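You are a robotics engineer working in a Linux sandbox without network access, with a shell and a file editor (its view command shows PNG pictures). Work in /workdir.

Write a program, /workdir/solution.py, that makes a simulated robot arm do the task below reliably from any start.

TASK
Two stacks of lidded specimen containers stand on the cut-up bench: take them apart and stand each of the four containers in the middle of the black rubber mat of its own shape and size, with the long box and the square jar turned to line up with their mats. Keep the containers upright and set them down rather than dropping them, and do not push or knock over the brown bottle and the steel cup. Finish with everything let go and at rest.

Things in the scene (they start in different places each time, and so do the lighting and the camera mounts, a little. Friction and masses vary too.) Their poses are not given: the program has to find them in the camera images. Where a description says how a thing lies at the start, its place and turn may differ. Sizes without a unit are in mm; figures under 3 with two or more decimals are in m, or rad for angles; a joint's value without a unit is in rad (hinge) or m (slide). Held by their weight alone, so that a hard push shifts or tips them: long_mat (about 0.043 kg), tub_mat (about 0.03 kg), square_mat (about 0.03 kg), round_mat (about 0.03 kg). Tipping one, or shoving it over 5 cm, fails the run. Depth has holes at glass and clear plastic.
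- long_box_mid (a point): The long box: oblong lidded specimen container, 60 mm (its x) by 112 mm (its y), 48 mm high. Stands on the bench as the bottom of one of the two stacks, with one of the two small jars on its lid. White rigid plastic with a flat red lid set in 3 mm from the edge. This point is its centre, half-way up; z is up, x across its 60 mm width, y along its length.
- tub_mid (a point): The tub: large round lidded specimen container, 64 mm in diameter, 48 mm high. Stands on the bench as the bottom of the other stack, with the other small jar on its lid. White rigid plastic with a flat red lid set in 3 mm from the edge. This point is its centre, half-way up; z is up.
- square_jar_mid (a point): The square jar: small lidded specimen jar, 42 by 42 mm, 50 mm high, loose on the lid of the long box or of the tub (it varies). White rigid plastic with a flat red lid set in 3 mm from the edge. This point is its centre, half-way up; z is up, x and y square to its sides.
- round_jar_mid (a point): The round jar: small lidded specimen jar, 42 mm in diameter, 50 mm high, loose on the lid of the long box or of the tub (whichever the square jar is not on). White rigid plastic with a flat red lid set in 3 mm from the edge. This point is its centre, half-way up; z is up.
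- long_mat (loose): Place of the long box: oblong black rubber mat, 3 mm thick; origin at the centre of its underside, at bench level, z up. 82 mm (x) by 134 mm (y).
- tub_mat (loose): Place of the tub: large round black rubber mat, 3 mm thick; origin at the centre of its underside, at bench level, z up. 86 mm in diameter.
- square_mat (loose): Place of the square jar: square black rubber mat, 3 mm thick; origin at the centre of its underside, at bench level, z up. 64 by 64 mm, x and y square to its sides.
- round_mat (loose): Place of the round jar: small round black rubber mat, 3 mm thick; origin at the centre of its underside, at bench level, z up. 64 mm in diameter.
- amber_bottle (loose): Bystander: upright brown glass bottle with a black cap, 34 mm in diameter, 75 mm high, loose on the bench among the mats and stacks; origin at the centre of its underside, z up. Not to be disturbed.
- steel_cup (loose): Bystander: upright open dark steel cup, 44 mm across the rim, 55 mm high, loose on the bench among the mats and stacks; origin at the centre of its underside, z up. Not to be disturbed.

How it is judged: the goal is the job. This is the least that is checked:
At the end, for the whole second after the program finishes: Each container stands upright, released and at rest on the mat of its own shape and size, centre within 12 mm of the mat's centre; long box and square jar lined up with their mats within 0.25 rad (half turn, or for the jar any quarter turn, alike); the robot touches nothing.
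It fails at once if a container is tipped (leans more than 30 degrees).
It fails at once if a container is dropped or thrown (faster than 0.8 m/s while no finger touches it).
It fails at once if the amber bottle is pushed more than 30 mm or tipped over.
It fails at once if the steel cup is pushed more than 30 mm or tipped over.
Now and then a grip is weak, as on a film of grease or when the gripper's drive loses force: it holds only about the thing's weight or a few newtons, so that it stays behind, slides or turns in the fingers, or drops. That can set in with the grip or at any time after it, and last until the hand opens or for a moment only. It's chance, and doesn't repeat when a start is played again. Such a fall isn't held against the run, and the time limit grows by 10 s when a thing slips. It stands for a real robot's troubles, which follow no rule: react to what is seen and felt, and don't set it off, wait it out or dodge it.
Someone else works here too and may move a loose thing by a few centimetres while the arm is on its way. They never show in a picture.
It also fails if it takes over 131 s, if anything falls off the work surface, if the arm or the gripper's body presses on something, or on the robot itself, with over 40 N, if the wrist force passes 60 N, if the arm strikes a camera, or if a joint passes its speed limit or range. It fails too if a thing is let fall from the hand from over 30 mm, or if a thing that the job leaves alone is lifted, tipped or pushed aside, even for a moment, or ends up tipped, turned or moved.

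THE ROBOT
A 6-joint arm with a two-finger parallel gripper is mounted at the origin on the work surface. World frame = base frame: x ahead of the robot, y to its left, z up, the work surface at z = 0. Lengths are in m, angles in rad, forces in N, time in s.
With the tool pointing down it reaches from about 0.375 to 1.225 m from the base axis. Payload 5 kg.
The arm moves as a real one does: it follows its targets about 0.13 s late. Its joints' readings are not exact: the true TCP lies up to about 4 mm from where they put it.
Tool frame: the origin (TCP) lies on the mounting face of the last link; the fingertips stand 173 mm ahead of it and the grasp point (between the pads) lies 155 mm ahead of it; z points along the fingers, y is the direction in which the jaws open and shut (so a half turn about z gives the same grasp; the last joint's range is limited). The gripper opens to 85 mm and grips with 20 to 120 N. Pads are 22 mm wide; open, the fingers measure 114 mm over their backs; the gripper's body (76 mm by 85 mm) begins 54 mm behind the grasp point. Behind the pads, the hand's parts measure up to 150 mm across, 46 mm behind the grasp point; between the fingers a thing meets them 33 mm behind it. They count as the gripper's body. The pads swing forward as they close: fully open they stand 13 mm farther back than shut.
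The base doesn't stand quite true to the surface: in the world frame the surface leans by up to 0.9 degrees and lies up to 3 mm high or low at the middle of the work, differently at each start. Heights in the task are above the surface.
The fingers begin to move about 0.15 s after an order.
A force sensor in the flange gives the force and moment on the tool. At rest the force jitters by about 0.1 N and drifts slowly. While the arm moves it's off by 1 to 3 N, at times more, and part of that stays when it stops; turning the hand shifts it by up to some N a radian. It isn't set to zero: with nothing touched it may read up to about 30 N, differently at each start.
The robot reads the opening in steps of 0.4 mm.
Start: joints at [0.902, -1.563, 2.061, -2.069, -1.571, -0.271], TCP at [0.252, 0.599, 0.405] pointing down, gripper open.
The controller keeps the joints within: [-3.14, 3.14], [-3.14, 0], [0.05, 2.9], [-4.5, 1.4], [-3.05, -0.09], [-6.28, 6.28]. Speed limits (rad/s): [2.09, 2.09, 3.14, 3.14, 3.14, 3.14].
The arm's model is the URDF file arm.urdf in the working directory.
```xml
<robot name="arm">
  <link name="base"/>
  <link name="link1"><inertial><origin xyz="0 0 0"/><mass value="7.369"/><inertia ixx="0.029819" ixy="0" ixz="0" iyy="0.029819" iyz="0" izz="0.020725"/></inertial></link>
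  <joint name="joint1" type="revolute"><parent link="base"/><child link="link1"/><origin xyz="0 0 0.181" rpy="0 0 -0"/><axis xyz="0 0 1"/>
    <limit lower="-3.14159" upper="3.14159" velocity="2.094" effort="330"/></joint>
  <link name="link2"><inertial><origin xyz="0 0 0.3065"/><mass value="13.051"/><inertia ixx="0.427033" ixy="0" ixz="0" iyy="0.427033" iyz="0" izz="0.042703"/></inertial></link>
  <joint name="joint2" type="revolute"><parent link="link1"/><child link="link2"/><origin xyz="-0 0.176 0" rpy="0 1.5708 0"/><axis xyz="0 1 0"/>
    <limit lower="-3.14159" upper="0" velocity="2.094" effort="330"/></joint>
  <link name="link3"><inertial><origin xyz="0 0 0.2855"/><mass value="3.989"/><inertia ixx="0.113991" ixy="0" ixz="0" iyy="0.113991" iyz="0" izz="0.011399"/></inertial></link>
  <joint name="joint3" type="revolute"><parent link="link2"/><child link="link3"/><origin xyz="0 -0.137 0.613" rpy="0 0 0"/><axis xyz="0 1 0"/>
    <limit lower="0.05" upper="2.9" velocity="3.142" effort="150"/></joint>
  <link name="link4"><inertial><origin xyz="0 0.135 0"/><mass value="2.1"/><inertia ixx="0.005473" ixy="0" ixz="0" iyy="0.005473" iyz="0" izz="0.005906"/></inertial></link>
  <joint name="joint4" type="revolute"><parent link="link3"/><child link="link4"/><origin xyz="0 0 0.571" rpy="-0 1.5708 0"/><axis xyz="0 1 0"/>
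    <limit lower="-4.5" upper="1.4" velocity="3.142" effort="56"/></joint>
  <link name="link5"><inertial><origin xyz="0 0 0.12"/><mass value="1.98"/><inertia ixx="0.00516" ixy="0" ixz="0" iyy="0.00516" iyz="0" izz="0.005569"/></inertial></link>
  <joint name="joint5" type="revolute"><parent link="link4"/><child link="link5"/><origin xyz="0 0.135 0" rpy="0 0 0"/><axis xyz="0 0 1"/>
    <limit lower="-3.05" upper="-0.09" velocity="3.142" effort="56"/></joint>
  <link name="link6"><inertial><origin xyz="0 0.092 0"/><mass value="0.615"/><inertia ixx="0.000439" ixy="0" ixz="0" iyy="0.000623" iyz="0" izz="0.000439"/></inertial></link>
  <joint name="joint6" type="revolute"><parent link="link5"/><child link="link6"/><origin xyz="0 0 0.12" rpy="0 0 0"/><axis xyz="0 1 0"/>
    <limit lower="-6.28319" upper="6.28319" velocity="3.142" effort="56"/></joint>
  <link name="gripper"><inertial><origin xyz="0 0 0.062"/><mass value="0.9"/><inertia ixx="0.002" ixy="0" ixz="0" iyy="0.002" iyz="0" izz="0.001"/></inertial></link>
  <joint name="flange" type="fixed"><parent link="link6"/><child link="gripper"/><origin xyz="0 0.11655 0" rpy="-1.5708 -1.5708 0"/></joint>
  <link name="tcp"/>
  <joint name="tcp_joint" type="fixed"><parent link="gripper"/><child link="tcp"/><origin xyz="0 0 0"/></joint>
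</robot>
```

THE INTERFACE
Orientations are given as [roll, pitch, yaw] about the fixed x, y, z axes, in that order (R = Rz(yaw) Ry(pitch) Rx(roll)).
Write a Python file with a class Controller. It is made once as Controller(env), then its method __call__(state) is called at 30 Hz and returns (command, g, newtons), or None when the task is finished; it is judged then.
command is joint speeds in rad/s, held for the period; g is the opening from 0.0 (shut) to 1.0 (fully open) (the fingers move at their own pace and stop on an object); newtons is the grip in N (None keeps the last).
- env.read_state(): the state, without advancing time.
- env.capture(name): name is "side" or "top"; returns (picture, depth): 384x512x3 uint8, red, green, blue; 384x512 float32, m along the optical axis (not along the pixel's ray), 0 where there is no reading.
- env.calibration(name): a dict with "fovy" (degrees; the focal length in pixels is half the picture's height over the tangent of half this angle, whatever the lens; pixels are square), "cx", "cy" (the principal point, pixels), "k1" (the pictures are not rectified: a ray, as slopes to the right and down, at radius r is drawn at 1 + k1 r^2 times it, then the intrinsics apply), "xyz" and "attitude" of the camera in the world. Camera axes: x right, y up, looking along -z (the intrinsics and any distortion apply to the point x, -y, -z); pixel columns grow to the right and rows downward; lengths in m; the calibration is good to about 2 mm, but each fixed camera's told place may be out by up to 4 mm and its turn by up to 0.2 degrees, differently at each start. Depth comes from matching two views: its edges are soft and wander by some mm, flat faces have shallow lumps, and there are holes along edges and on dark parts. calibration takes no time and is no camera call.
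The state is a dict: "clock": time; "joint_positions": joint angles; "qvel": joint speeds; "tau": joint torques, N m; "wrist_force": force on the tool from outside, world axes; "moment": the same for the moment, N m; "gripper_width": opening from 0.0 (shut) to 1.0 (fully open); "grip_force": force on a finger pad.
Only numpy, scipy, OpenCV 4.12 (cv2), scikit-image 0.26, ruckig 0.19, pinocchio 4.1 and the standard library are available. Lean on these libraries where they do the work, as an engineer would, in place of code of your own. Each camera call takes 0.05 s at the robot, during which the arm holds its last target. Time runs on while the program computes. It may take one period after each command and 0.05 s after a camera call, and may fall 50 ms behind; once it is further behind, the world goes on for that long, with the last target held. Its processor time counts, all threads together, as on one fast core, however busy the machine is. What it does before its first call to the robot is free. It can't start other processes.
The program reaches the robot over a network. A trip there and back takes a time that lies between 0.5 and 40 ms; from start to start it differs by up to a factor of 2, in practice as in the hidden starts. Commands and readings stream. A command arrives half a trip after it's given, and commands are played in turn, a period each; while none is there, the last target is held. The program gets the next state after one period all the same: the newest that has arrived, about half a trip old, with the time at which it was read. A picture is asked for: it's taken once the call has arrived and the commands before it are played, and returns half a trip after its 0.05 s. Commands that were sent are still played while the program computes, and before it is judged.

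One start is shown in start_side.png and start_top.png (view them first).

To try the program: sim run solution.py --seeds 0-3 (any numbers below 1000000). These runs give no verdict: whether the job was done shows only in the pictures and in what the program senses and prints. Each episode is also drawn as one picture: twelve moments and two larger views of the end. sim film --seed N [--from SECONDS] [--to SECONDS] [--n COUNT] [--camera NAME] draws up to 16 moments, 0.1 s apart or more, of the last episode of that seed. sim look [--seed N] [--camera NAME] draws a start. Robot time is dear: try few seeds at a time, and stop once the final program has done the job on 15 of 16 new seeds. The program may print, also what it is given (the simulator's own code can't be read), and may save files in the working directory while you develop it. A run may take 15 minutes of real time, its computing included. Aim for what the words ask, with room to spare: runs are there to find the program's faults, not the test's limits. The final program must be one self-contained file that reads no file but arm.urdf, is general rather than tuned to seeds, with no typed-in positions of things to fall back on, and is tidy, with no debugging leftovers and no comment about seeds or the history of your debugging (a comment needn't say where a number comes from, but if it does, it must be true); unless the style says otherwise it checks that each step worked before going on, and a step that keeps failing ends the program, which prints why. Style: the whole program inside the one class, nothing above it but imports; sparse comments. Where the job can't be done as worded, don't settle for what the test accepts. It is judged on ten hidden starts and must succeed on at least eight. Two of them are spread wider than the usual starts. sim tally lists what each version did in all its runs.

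View /workdir/start_side.png

View /workdir/start_top.png

```bash
cd /workdir; ls -la; sim --help; sim run --help; nproc; python3 -c "import matplotlib; print('mpl')"
```

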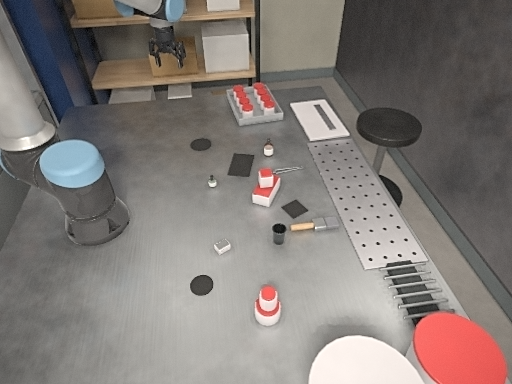

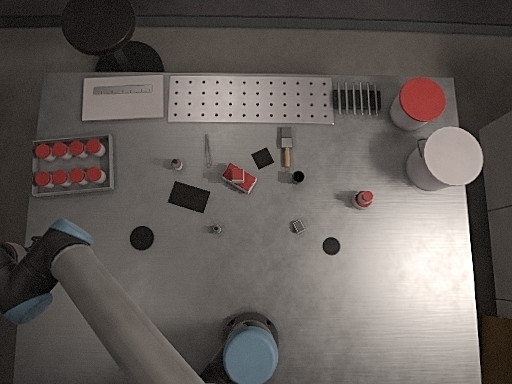

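```text
total 556
drwxr-xr-x  3 agent agent   4096 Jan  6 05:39 .
drwxr-xr-x 23 root  root    4096 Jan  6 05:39 ..
-rw-r--r--  1 agent agent   2856 Jan  1  1970 arm.urdf
drwxr-xr-x  2 agent agent   4096 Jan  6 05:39 pics
-rw-r--r--  1 agent agent 269618 Jan  1  1970 start_side.png
-rw-r--r--  1 agent agent 282398 Jan  1  1970 start_top.png
usage: sim [-h] {run,look,film,tally} ...

positional arguments:
  {run,look,film,tally}

options:
  -h, --help            show this help message and exit
usage: sim run [-h] [--seeds SEEDS] [--film] program

positional arguments:
  program

options:
  -h, --help     show this help message and exit
  --seeds SEEDS
  --film
4
Traceback (most recent call last):
  File "<string>", line 1, in <module>
    import matplotlib; print('mpl')
    ^^^^^^^^^^^^^^^^^
ModuleNotFoundError: No module named 'matplotlib'
```

```bash
cd /workdir; mkdir -p data; cat > probe.py <<'E'
import numpy as np, pickle, time, os
class Controller:
    def __init__(s, env):
        s.env=env
    def __call__(s, state):
        e=s.env
        d={'state':state}
        for n in ('top','side'):
            d[n]=[e.capture(n) for i in range(4)]
            d[n+'_cal']=e.calibration(n)
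        print(d['top_cal'],d['side_cal'],state, e.read_state()['clock'])
        name='/workdir/data/p_%d.pkl'%int(time.time()*1000)
        print(name, os.getcwd())
        pickle.dump(d,open(name,'wb'))
        return None
E
time sim run probe.py --seeds 0-1; ls data pics; sim look --help; sim film --help
```

```text
seed 0: ran (1.76 s)
  peaks (forces smoothed over 0.04 s; joint_speed as a share of its limit): {'wrist_N': 0.04, 'joint_speed': 0.0}
  printed:
    {'fovy': 52.607553625633216, 'cx': 254.45617593792858, 'cy': 191.55964837096553, 'k1': -0.053970185412046366, 'xyz': array([ 0.2329912 , -0.01834443,  1.36243041]), 'attitude': array([ 0.2081663 ,  0.01038336, -1.59260358])} {'fovy': 56.92655478851236, 'cx': 252.72256325885206, 'cy': 191.3519254335352, 'k1': 0.016688111932811535, 'xyz': array([ 0.38596895, -0.85903236,  0.82170777]), 'attitude': array([ 0.85461191, -0.00606043, -0.13796912])} {'clock': 0.0, 'joint_positions': array([ 0.90199389, -1.56330327,  2.06121156, -2.06879761, -1.57079954,
           -0.2710161 ]), 'qvel': array([ 3.83889555e-04, -1.90835483e-04, -4.96600077e-04, -7.06569459e-04,
           -1.93720871e-04, -2.46569606e-05]), 'tau': array([-2.97983898e-02, -4.27074703e+01, -4.12279994e+01, -4.09928351e+00,
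           -8.93679961e-03,  1.48090854e-03]), 'wrist_force': array([ 2.93305123,  5.42245542, -9.06890586]), 'moment': array([ 0.13018895, -0.16939337, -0.05867784]), 'grip_force': 0.0, 'gripper_width': 1.0018149882903982} 0.4583
    /workdir/data/p_1799214147742.pkl /workdir
seed 1: ran (1.75 s)
  peaks (forces smoothed over 0.04 s; joint_speed as a share of its limit): {'wrist_N': 0.03, 'joint_speed': 0.0}
  printed:
    {'fovy': 52.607553625633216, 'cx': 254.45617593792858, 'cy': 191.55964837096553, 'k1': -0.053970185412046366, 'xyz': array([0.23480386, 0.00398633, 1.38570484]), 'attitude': array([ 0.20270537,  0.00691417, -1.60859601])} {'fovy': 56.92655478851236, 'cx': 252.72256325885206, 'cy': 191.3519254335352, 'k1': 0.016688111932811535, 'xyz': array([ 0.39572   , -0.83691363,  0.84223553]), 'attitude': array([ 0.83202944,  0.03278766, -0.16065711])} {'clock': 0.0, 'joint_positions': array([ 0.90200129, -1.56329637,  2.06120128, -2.06880503, -1.57079747,
           -0.27099632]), 'qvel': array([-0.00019751,  0.00013222, -0.00074615,  0.00021019,  0.00088722,
            0.00062277]), 'tau': array([-6.82210441e-01, -4.16115644e+01, -4.15572880e+01, -4.12891524e+00,
           -1.25589561e-02,  3.47185023e-03]), 'wrist_force': array([ 0.74813046, -5.32258367, -2.34267347]), 'moment': array([-0.05283118,  0.02420097, -0.06442614]), 'grip_force': 0.0, 'gripper_width': 1.0018149882903982} 0.45
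    /workdir/data/p_1799214147788.pkl /workdir
2 run
data:
p_1799214147742.pkl
p_1799214147788.pkl

pics:
usage: sim look [-h] [--seed SEED] [--camera CAMERA]

options:
  -h, --help       show this help message and exit
  --seed SEED
  --camera CAMERA
usage: sim film [-h] [--seed SEED] [--from START] [--to STOP] [--n N]
                [--camera CAMERA]

options:
  -h, --help       show this help message and exit
  --seed SEED
  --from START
  --to STOP
  --n N
  --camera CAMERA

real	0m3.081s
user	0m0.015s
sys	0m0.007s
```

```bash
cd /workdir; sed -i "s/        print(d\['top_cal'\].*//" probe.py; sim run probe.py --seeds 2-15 > probe.log; python3 - <<'E'
import re,os
t=open('probe.log').read()
for s,f in re.findall(r'seed (\d+):.*?(/workdir/data/p_\d+.pkl)',t,re.S):
    print(s,f,os.path.exists(f)); 
    if os.path.exists(f): os.rename(f,'data/s%s.pkl'%s)
os.rename('data/p_1799214147742.pkl','data/s0.pkl');os.rename('data/p_1799214147788.pkl','data/s1.pkl')
E
ls data pics
cat > v1.py <<'E'
import pickle,cv2,numpy as np
d=pickle.load(open('data/s0.pkl','rb'))
rows=[]
for n,(y0,x0) in (('top',(110,110)),('side',(130,130))):
    im,dp=d[n][0]
    print(n,np.std([x[0].astype(float) for x in d[n]],0).mean(), np.median(np.std([x[1] for x in d[n]],0)))
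    sl=np.s_[y0:y0+200,x0:x0+290]
    v=dp[sl]; yy,xx=np.mgrid[:200,:290]; m=v>0
    A=np.stack([xx,yy,np.ones_like(xx)],-1)
    w=m.copy()
    for i in range(5):
        c=np.linalg.lstsq(A[w],1/v[w],rcond=None)[0]; r=1/(A@c)-v; w=m&(abs(r)<max(.008,.1/2**i))
    col=cv2.applyColorMap(np.clip((r+.01)/.12*255,0,255).astype('u1'),cv2.COLORMAP_TURBO); col[~m]=0
    rows.append(np.hstack([im[sl][...,::-1],col]))
cv2.imwrite('pics/v.png',cv2.resize(np.vstack(rows),None,fx=3,fy=3,interpolation=cv2.INTER_NEAREST))
E
python3 v1.py
```

View /workdir/pics/v.png

```text
2 /workdir/data/p_1799214650014.pkl True
3 /workdir/data/p_1799214650022.pkl True
4 /workdir/data/p_1799214650026.pkl True
5 /workdir/data/p_1799214649773.pkl True
6 /workdir/data/p_1799214654085.pkl True
7 /workdir/data/p_1799214654155.pkl True
8 /workdir/data/p_1799214654377.pkl True
9 /workdir/data/p_1799214654168.pkl True
10 /workdir/data/p_1799214658270.pkl True
11 /workdir/data/p_1799214658253.pkl True
12 /workdir/data/p_1799214658239.pkl True
13 /workdir/data/p_1799214658781.pkl True
14 /workdir/data/p_1799214661422.pkl True
15 /workdir/data/p_1799214661574.pkl True
data:
s0.pkl
s1.pkl
s10.pkl
s11.pkl
s12.pkl
s13.pkl
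s14.pkl
s15.pkl
s2.pkl
s3.pkl
s4.pkl
s5.pkl
s6.pkl
s7.pkl
s8.pkl
s9.pkl

pics:
top 1.8917979480446898 0.0028040926
side 1.8607374089797422 0.0026412257
```

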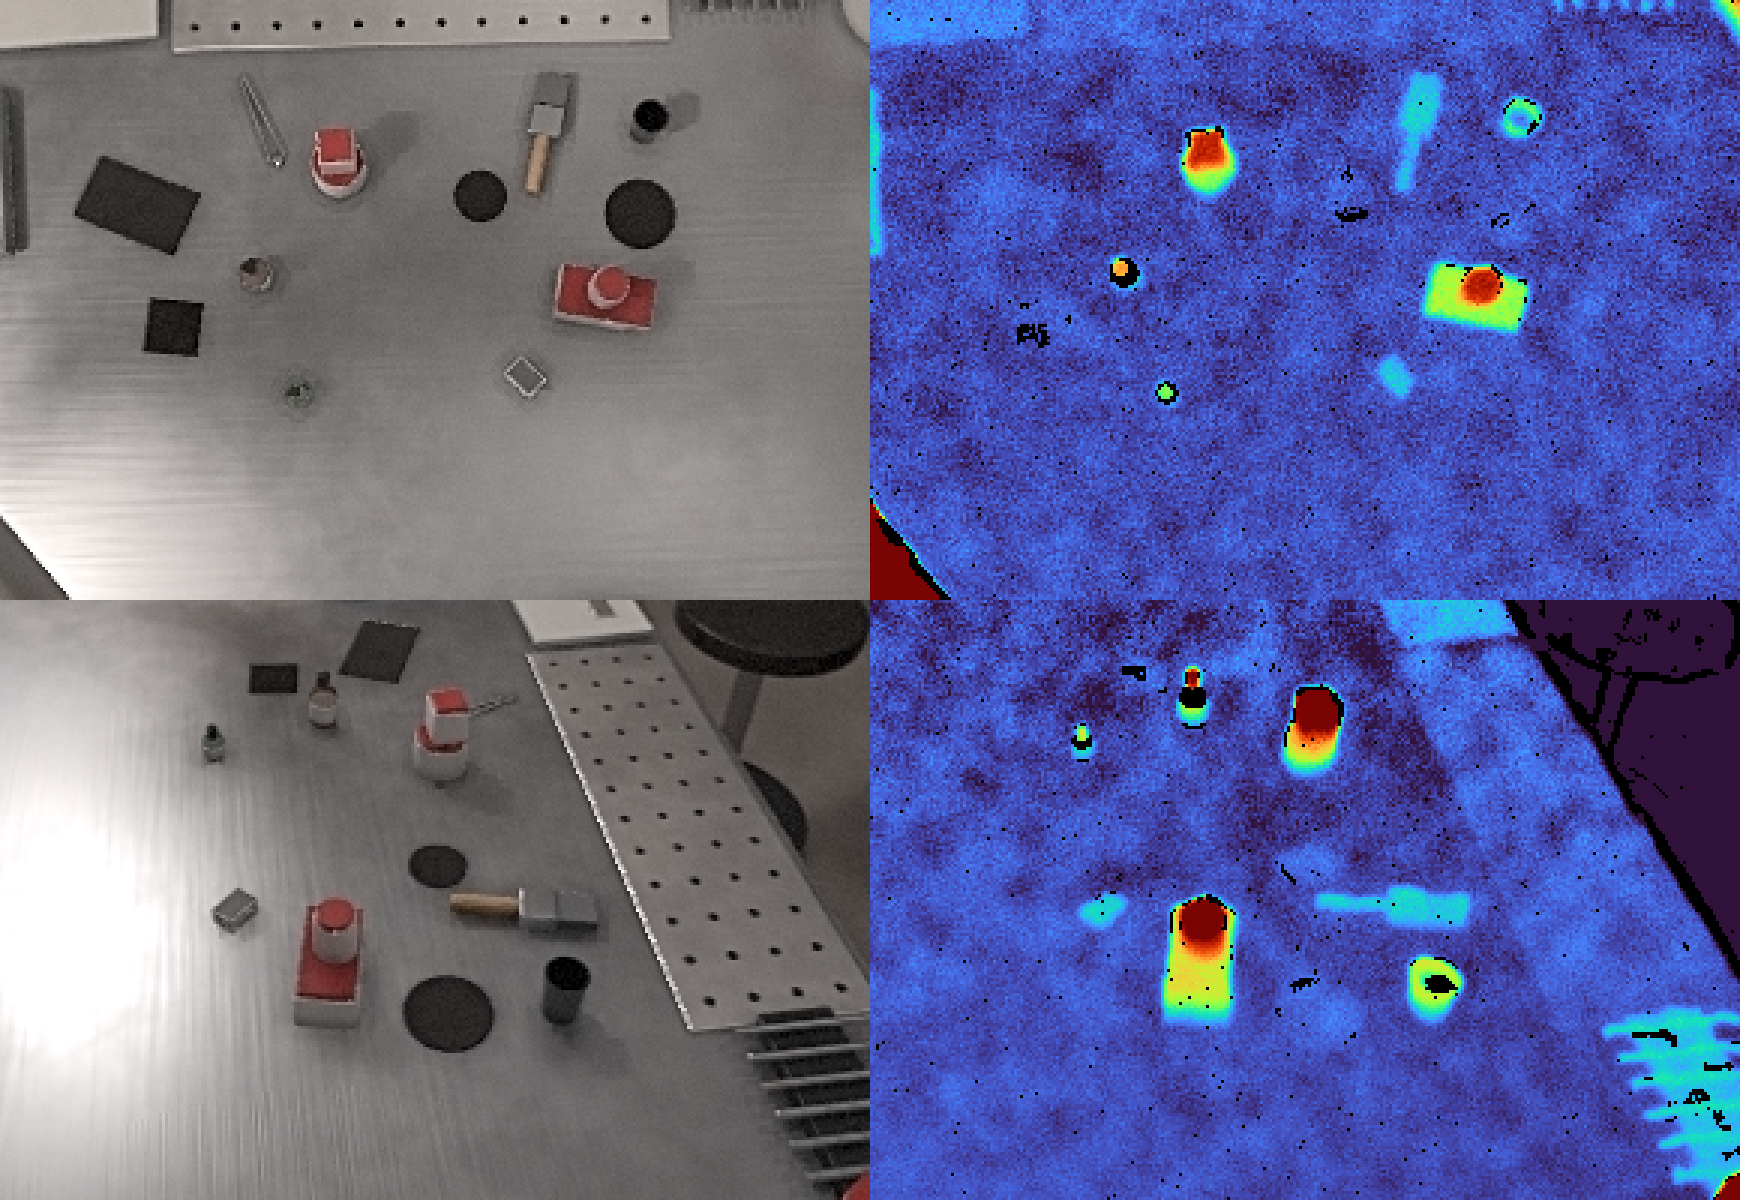

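```bash
cd /workdir; cat > v2.py <<'E'
import pickle,cv2,numpy as np
from scipy.spatial.transform import Rotation as Ro
def proj(c,P):
    R=Ro.from_euler('xyz',c['attitude']).as_matrix()*[1,-1,-1]
    p=(P-c['xyz'])@R; s=p[...,:2]/p[...,2:]; f=192/np.tan(np.radians(c['fovy']/2))
    return s*(1+c['k1']*(s**2).sum(-1,keepdims=True))*f+[c['cx'],c['cy']]
def cloud(c,dp):
    R=Ro.from_euler('xyz',c['attitude']).as_matrix()*[1,-1,-1];f=192/np.tan(np.radians(c['fovy']/2))
    v,u=np.mgrid[:384,:512]; d=np.stack([u-c['cx'],v-c['cy']],-1)/f; s=d.copy()
    for i in range(6): s=d/(1+c['k1']*(s**2).sum(-1,keepdims=True))
    return (np.dstack([s,np.ones((384,512))])*dp[...,None])@R.T+c['xyz']
X,Y=np.meshgrid(np.arange(.95,.2,-.003),np.arange(.7,-.7,-.003),indexing='ij')
for n in ('top','side'):
  T=[]
  for s in range(16):
    d=pickle.load(open(f'data/s{s}.pkl','rb'))
    uv=proj(d[n+'_cal'],np.dstack([X,Y,0*X])).astype('f4')
    T.append(cv2.remap(d[n][0][0][...,::-1].copy(),uv[...,0],uv[...,1],cv2.INTER_LINEAR))
    cv2.putText(T[-1],str(s),(5,245),0,.7,(0,255,255),2)
    P=cloud(d[n+'_cal'],d[n][0][1]).reshape(-1,3); P=P[(P[:,0]>.25)&(P[:,0]<.75)&(abs(P[:,1])<.45)&(abs(P[:,2])<.03)]
    A=np.c_[P[:,0]-.55,P[:,1],np.ones(len(P))];w=np.ones(len(P),bool)
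    for i in range(4): c=np.linalg.lstsq(A[w],P[w,2],rcond=None)[0]; w=abs(A@c-P[:,2])<.008
    print(n,s,(c*1000).round(1))
  cv2.imwrite(f'pics/{n}.png',np.vstack([np.hstack(T[i:i+4]) for i in range(0,16,4)]))
E
python3 v2.py
```

View /workdir/pics/top.png

View /workdir/pics/side.png

```text
top 0 [0.9 8.9 1.3]
top 1 [-13.1   3.1  -4. ]
top 2 [ 7.1 11.   1.9]
top 3 [15.6  2.4  3.7]
top 4 [-9.  -2.4  4.2]
top 5 [-0.9 14.1 -3.3]
top 6 [-9.2 -0.5 -0.2]
top 7 [10.4 11.3  1.9]
top 8 [-5.2 -1.7  2.8]
top 9 [-8.5 -5.7  0.9]
top 10 [-9.3  8.2  1.8]
top 11 [ 3.7 -5.6 -6.6]
top 12 [13.6 -4.9  2.6]
top 13 [-5.5  3.3 -2.6]
top 14 [ 5.4 -6.4 -4.1]
top 15 [ 2.6 13.7 -6. ]
side 0 [-3.5  8.8  0.1]
side 1 [-14.5  -3.9  -2.2]
side 2 [ 5.1 11.4  2.9]
side 3 [15.4 -0.3 -2.5]
side 4 [-10.4  -0.5   1.8]
side 5 [-0.2 14.1 -1.3]
side 6 [-7.2  0.2  4.3]
side 7 [ 7.1 11.2  2.5]
side 8 [-5.9 -4.  -3.9]
side 9 [-13.2  -3.2  -3.3]
side 10 [-12.4   8.2   1.9]
side 11 [ 5.8 -4.5 -2.3]
side 12 [10.1 -8.9  0.4]
side 13 [-10.8   3.9  -0.4]
side 14 [ 5.7 -8.1  0.5]
side 15 [ 1.1 10.3 -4.3]
```

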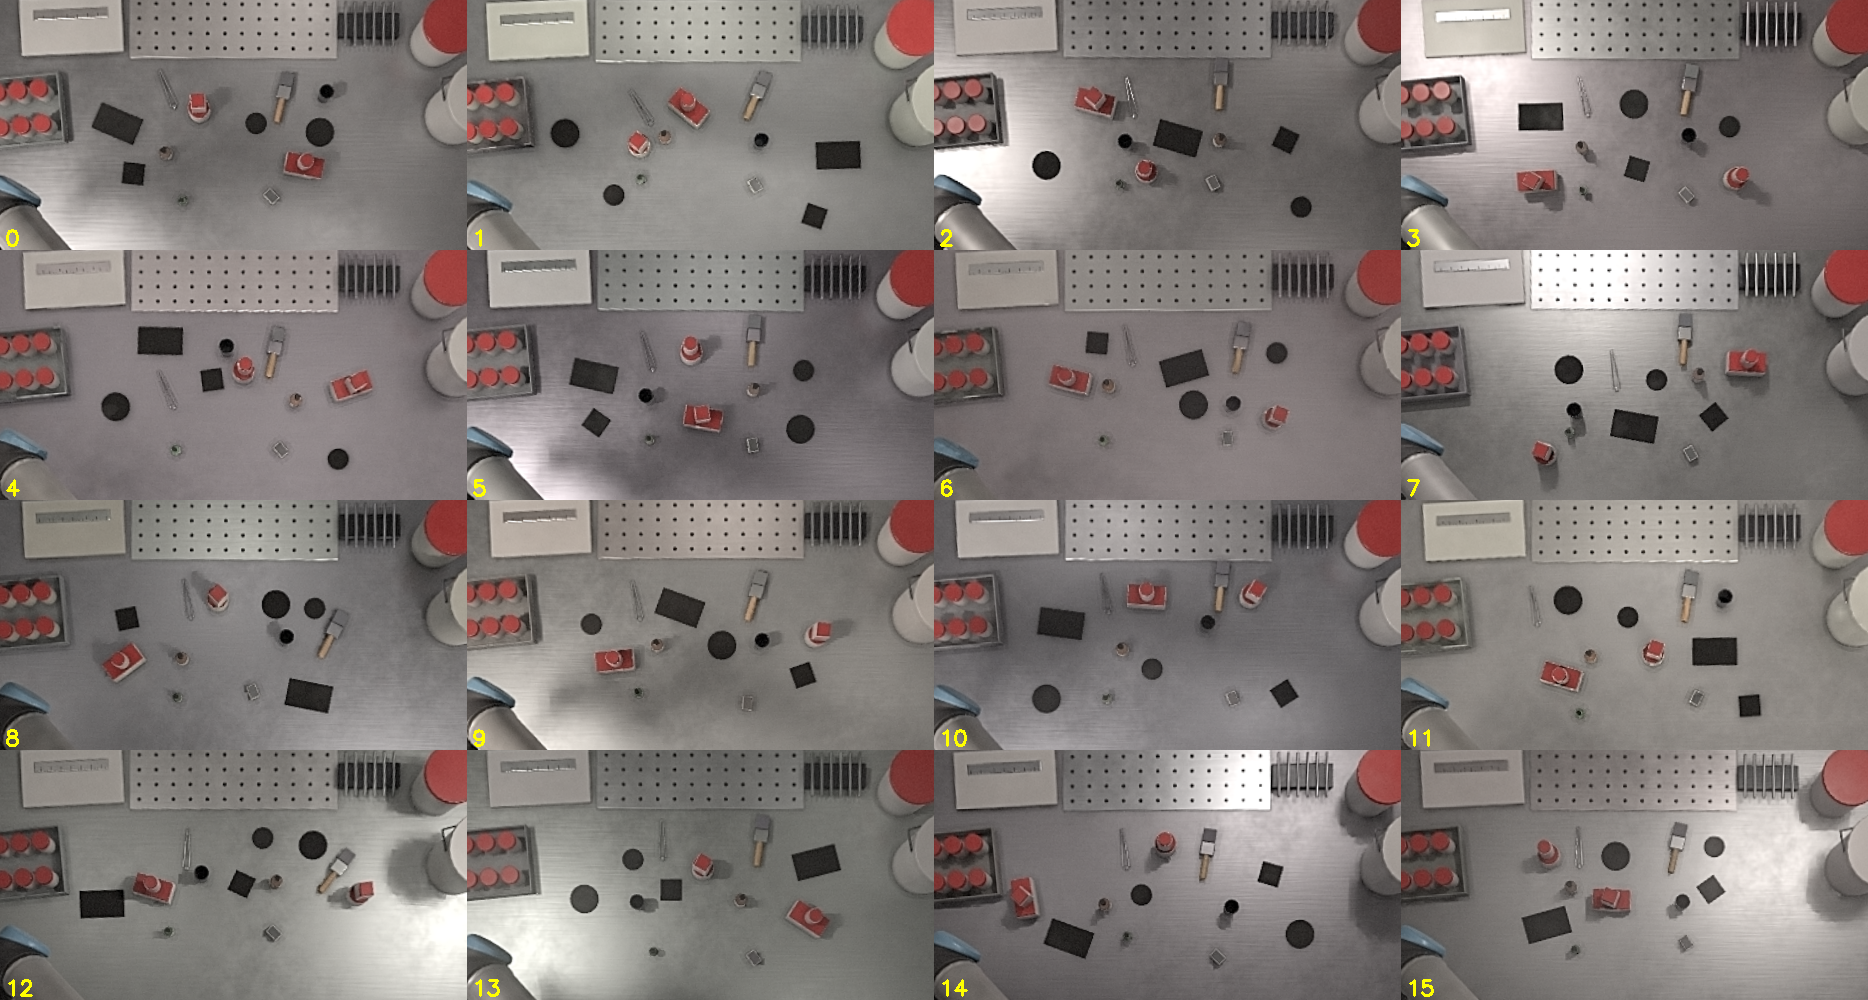

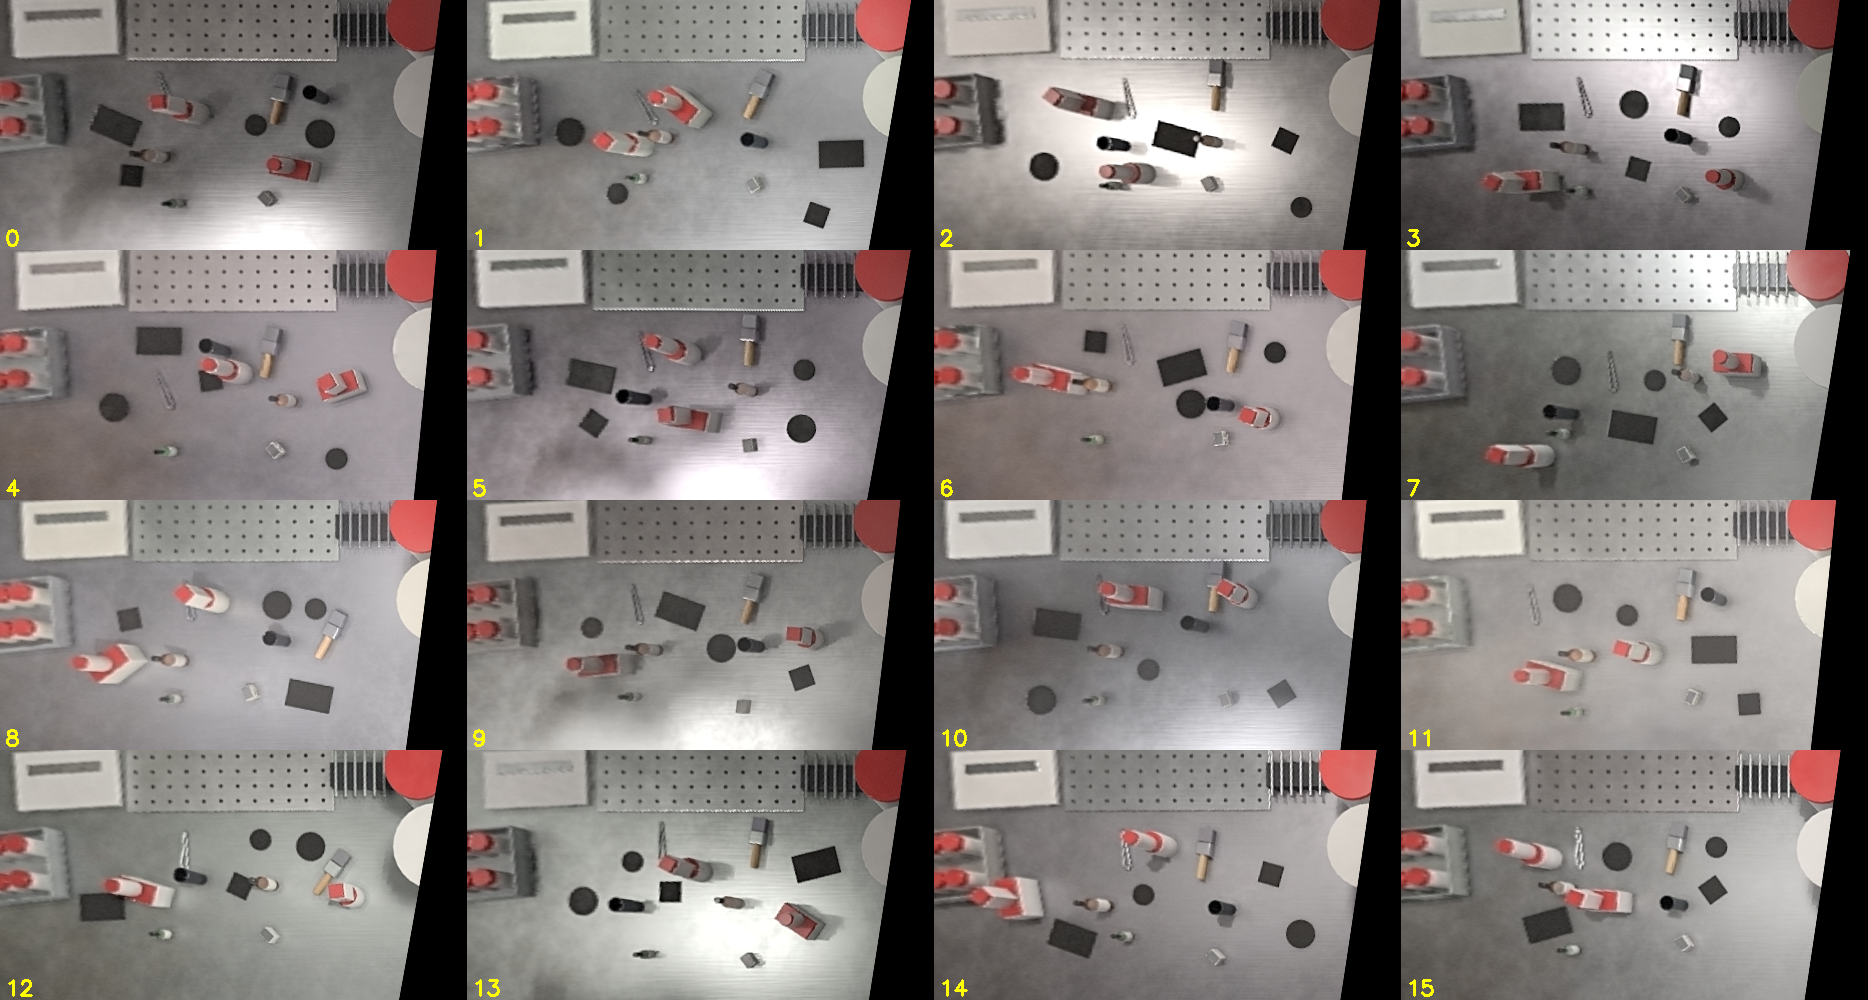

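```bash
cd /workdir; cat > v3.py <<'E'
exec(open('v2.py').read().split('X,Y=')[0])
from scipy import ndimage as ni
rows=[]
for s in (0,2,8,12,13,15):
    d=pickle.load(open(f'data/s{s}.pkl','rb'))
    im=np.mean([x[0] for x in d['top']],0);P=cloud(d['top_cal'],d['top'][0][1])
    red=(im[...,0]-im[...,1])/(im[...,0]+10)
    if s==0:
        l,n=ni.label(red>.3)
        for i in range(1,n+1):
            if (l==i).sum()>15: print((l==i).sum(),np.median(P[l==i],0).round(3),np.median(im[l==i],0))
        m=(P[...,1]<-.58)&(P[...,1]>-.75)&(P[...,0]>.4)&(P[...,0]<.7)&(P[...,2]<.5);print(np.percentile(P[m][:,2],90), P[m&(P[...,2]>.1)][:,1].max())
        print([np.corrcoef(*[(lambda a:(ni.gaussian_filter(a,3)-ni.gaussian_filter(a,12))[20:-20,20:-20].ravel())(ni.median_filter(d['top'][k][1][250:370,290:440],3)) for k in (0,j)])[0,1] for j in (1,3)])
    l,n=ni.label((red>.25)&(P[...,2]>.08)&(P[...,2]<.12)&(abs(P[...,1])<.5))
    row=[]
    for i in np.argsort(-np.bincount(l.ravel())[1:])[:2]+1:
        c=np.median(P[l==i],0)-[0,0,.03]
        for n in('top','side'):
            u,v=proj(d[n+'_cal'],c).astype(int); a=np.mean([x[0] for x in d[n][:2]],0)[v-24:v+24,u-24:u+24]
            r=(a[...,0]-a[...,1])/(a[...,0]+10)
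            row+=[a[...,::-1],np.dstack([np.clip(r*350,0,255)]*3)]
    rows.append(np.hstack(row))
cv2.imwrite('pics/v.png',cv2.resize(np.vstack(rows).astype('u1'),None,fx=5,fy=5,interpolation=cv2.INTER_NEAREST))
E
python3 v3.py
```

View /workdir/pics/v.png

```text
1695 [ 0.815 -0.594  0.128] [137.25  52.    50.  ]
783 [0.655 0.649 0.066] [157.75  70.25  67.5 ]
110 [0.617 0.097 0.096] [144.125  65.     62.375]
49 [0.595 0.104 0.05 ] [102.    49.25  45.75]
793 [0.555 0.646 0.065] [163.   75.5  72.5]
452 [ 0.445 -0.204  0.05 ] [114.375  53.     50.25 ]
0.181167100871938 -0.5800161593394884
[np.float64(0.5665068522888664), np.float64(0.6365371237364468)]
```

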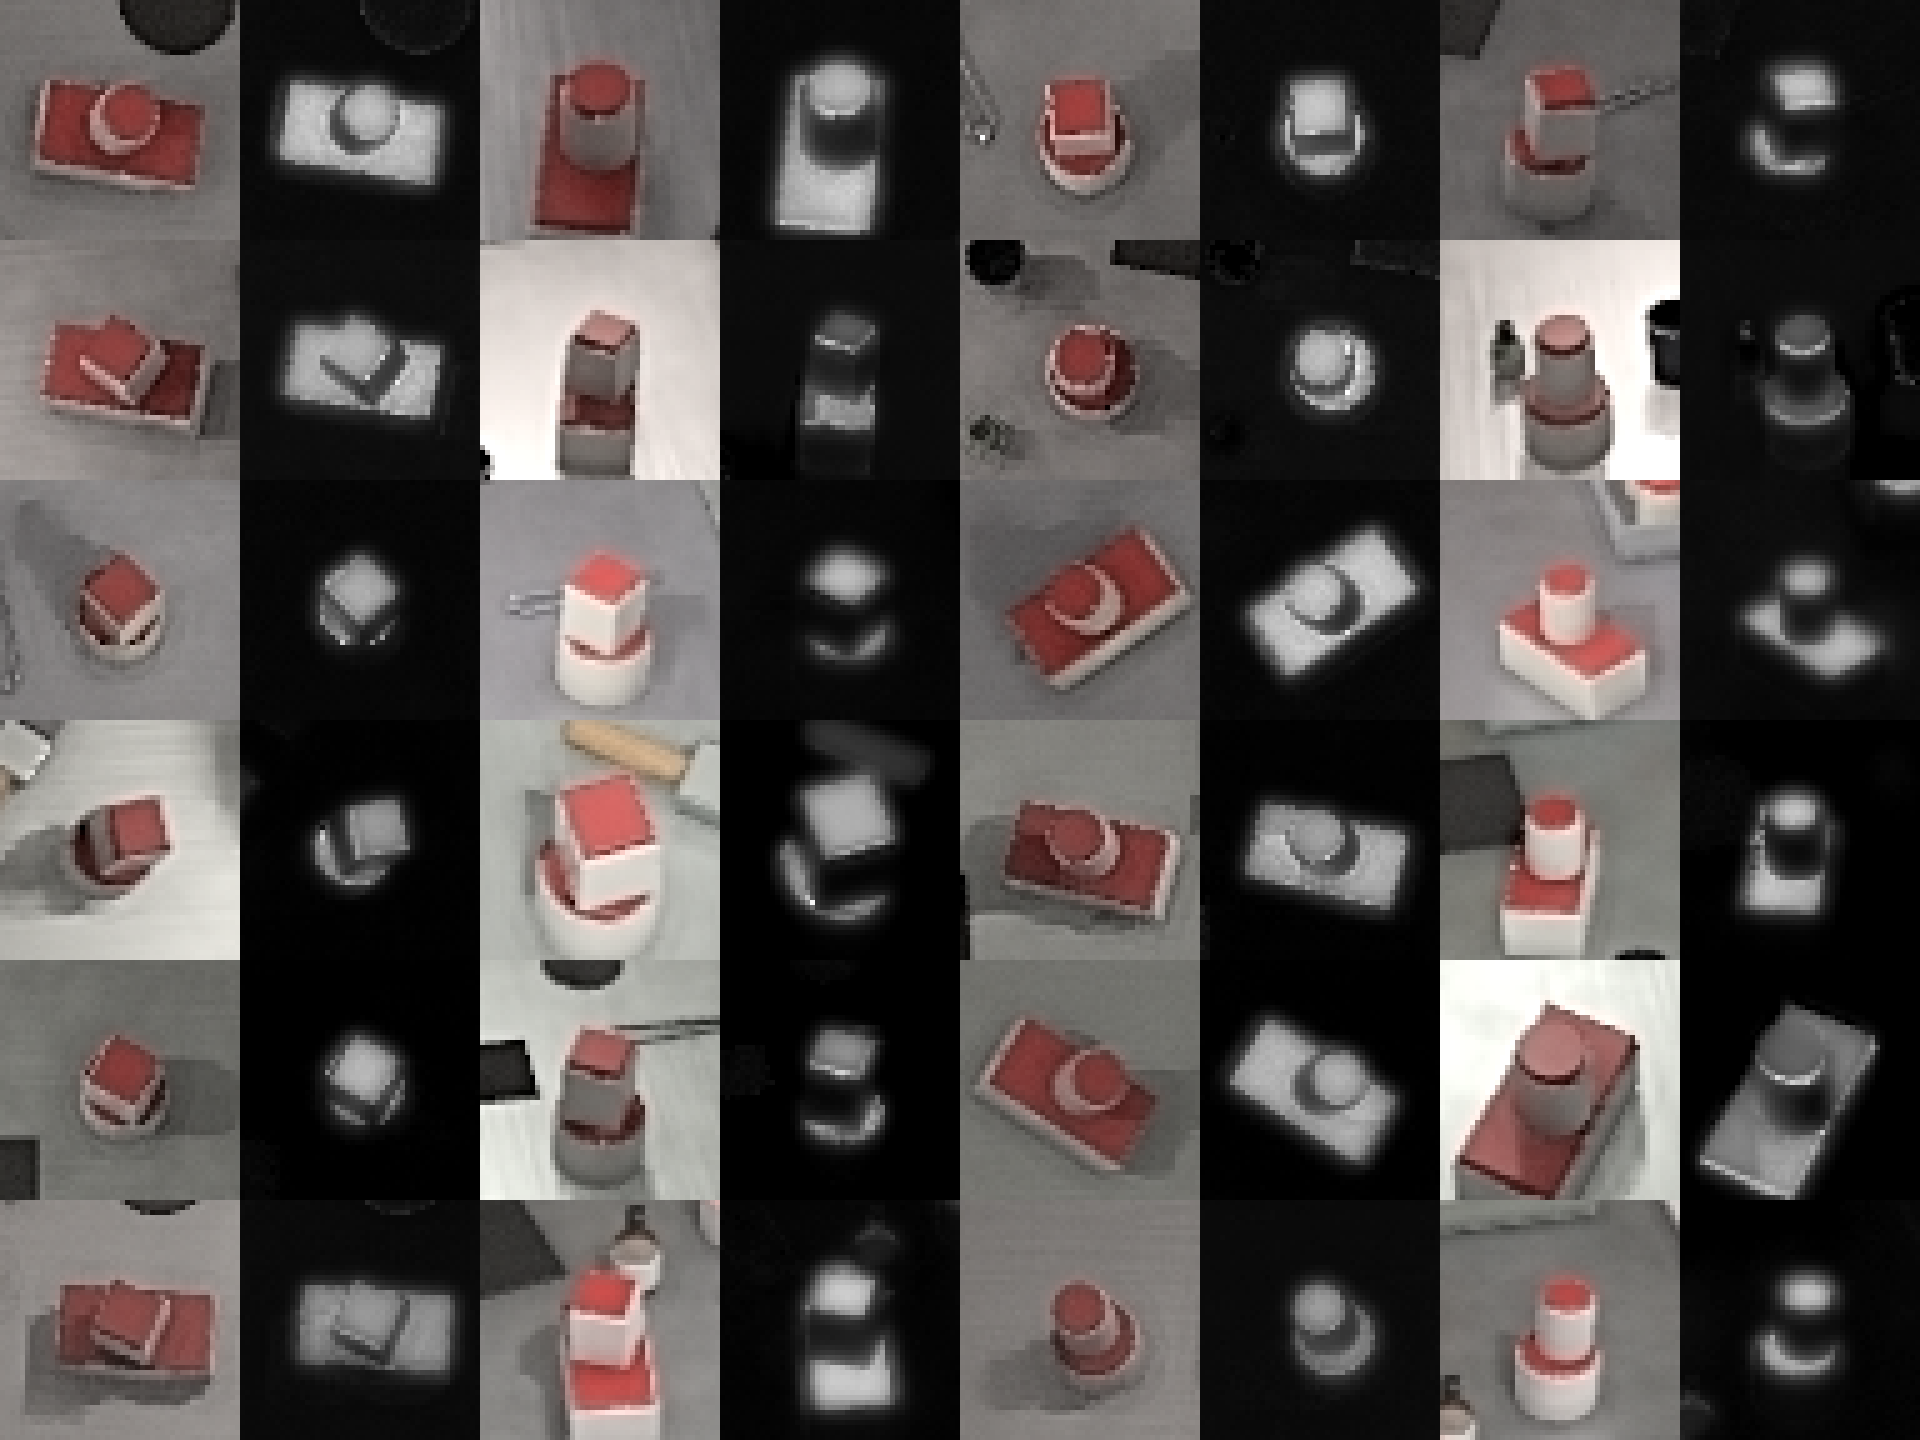

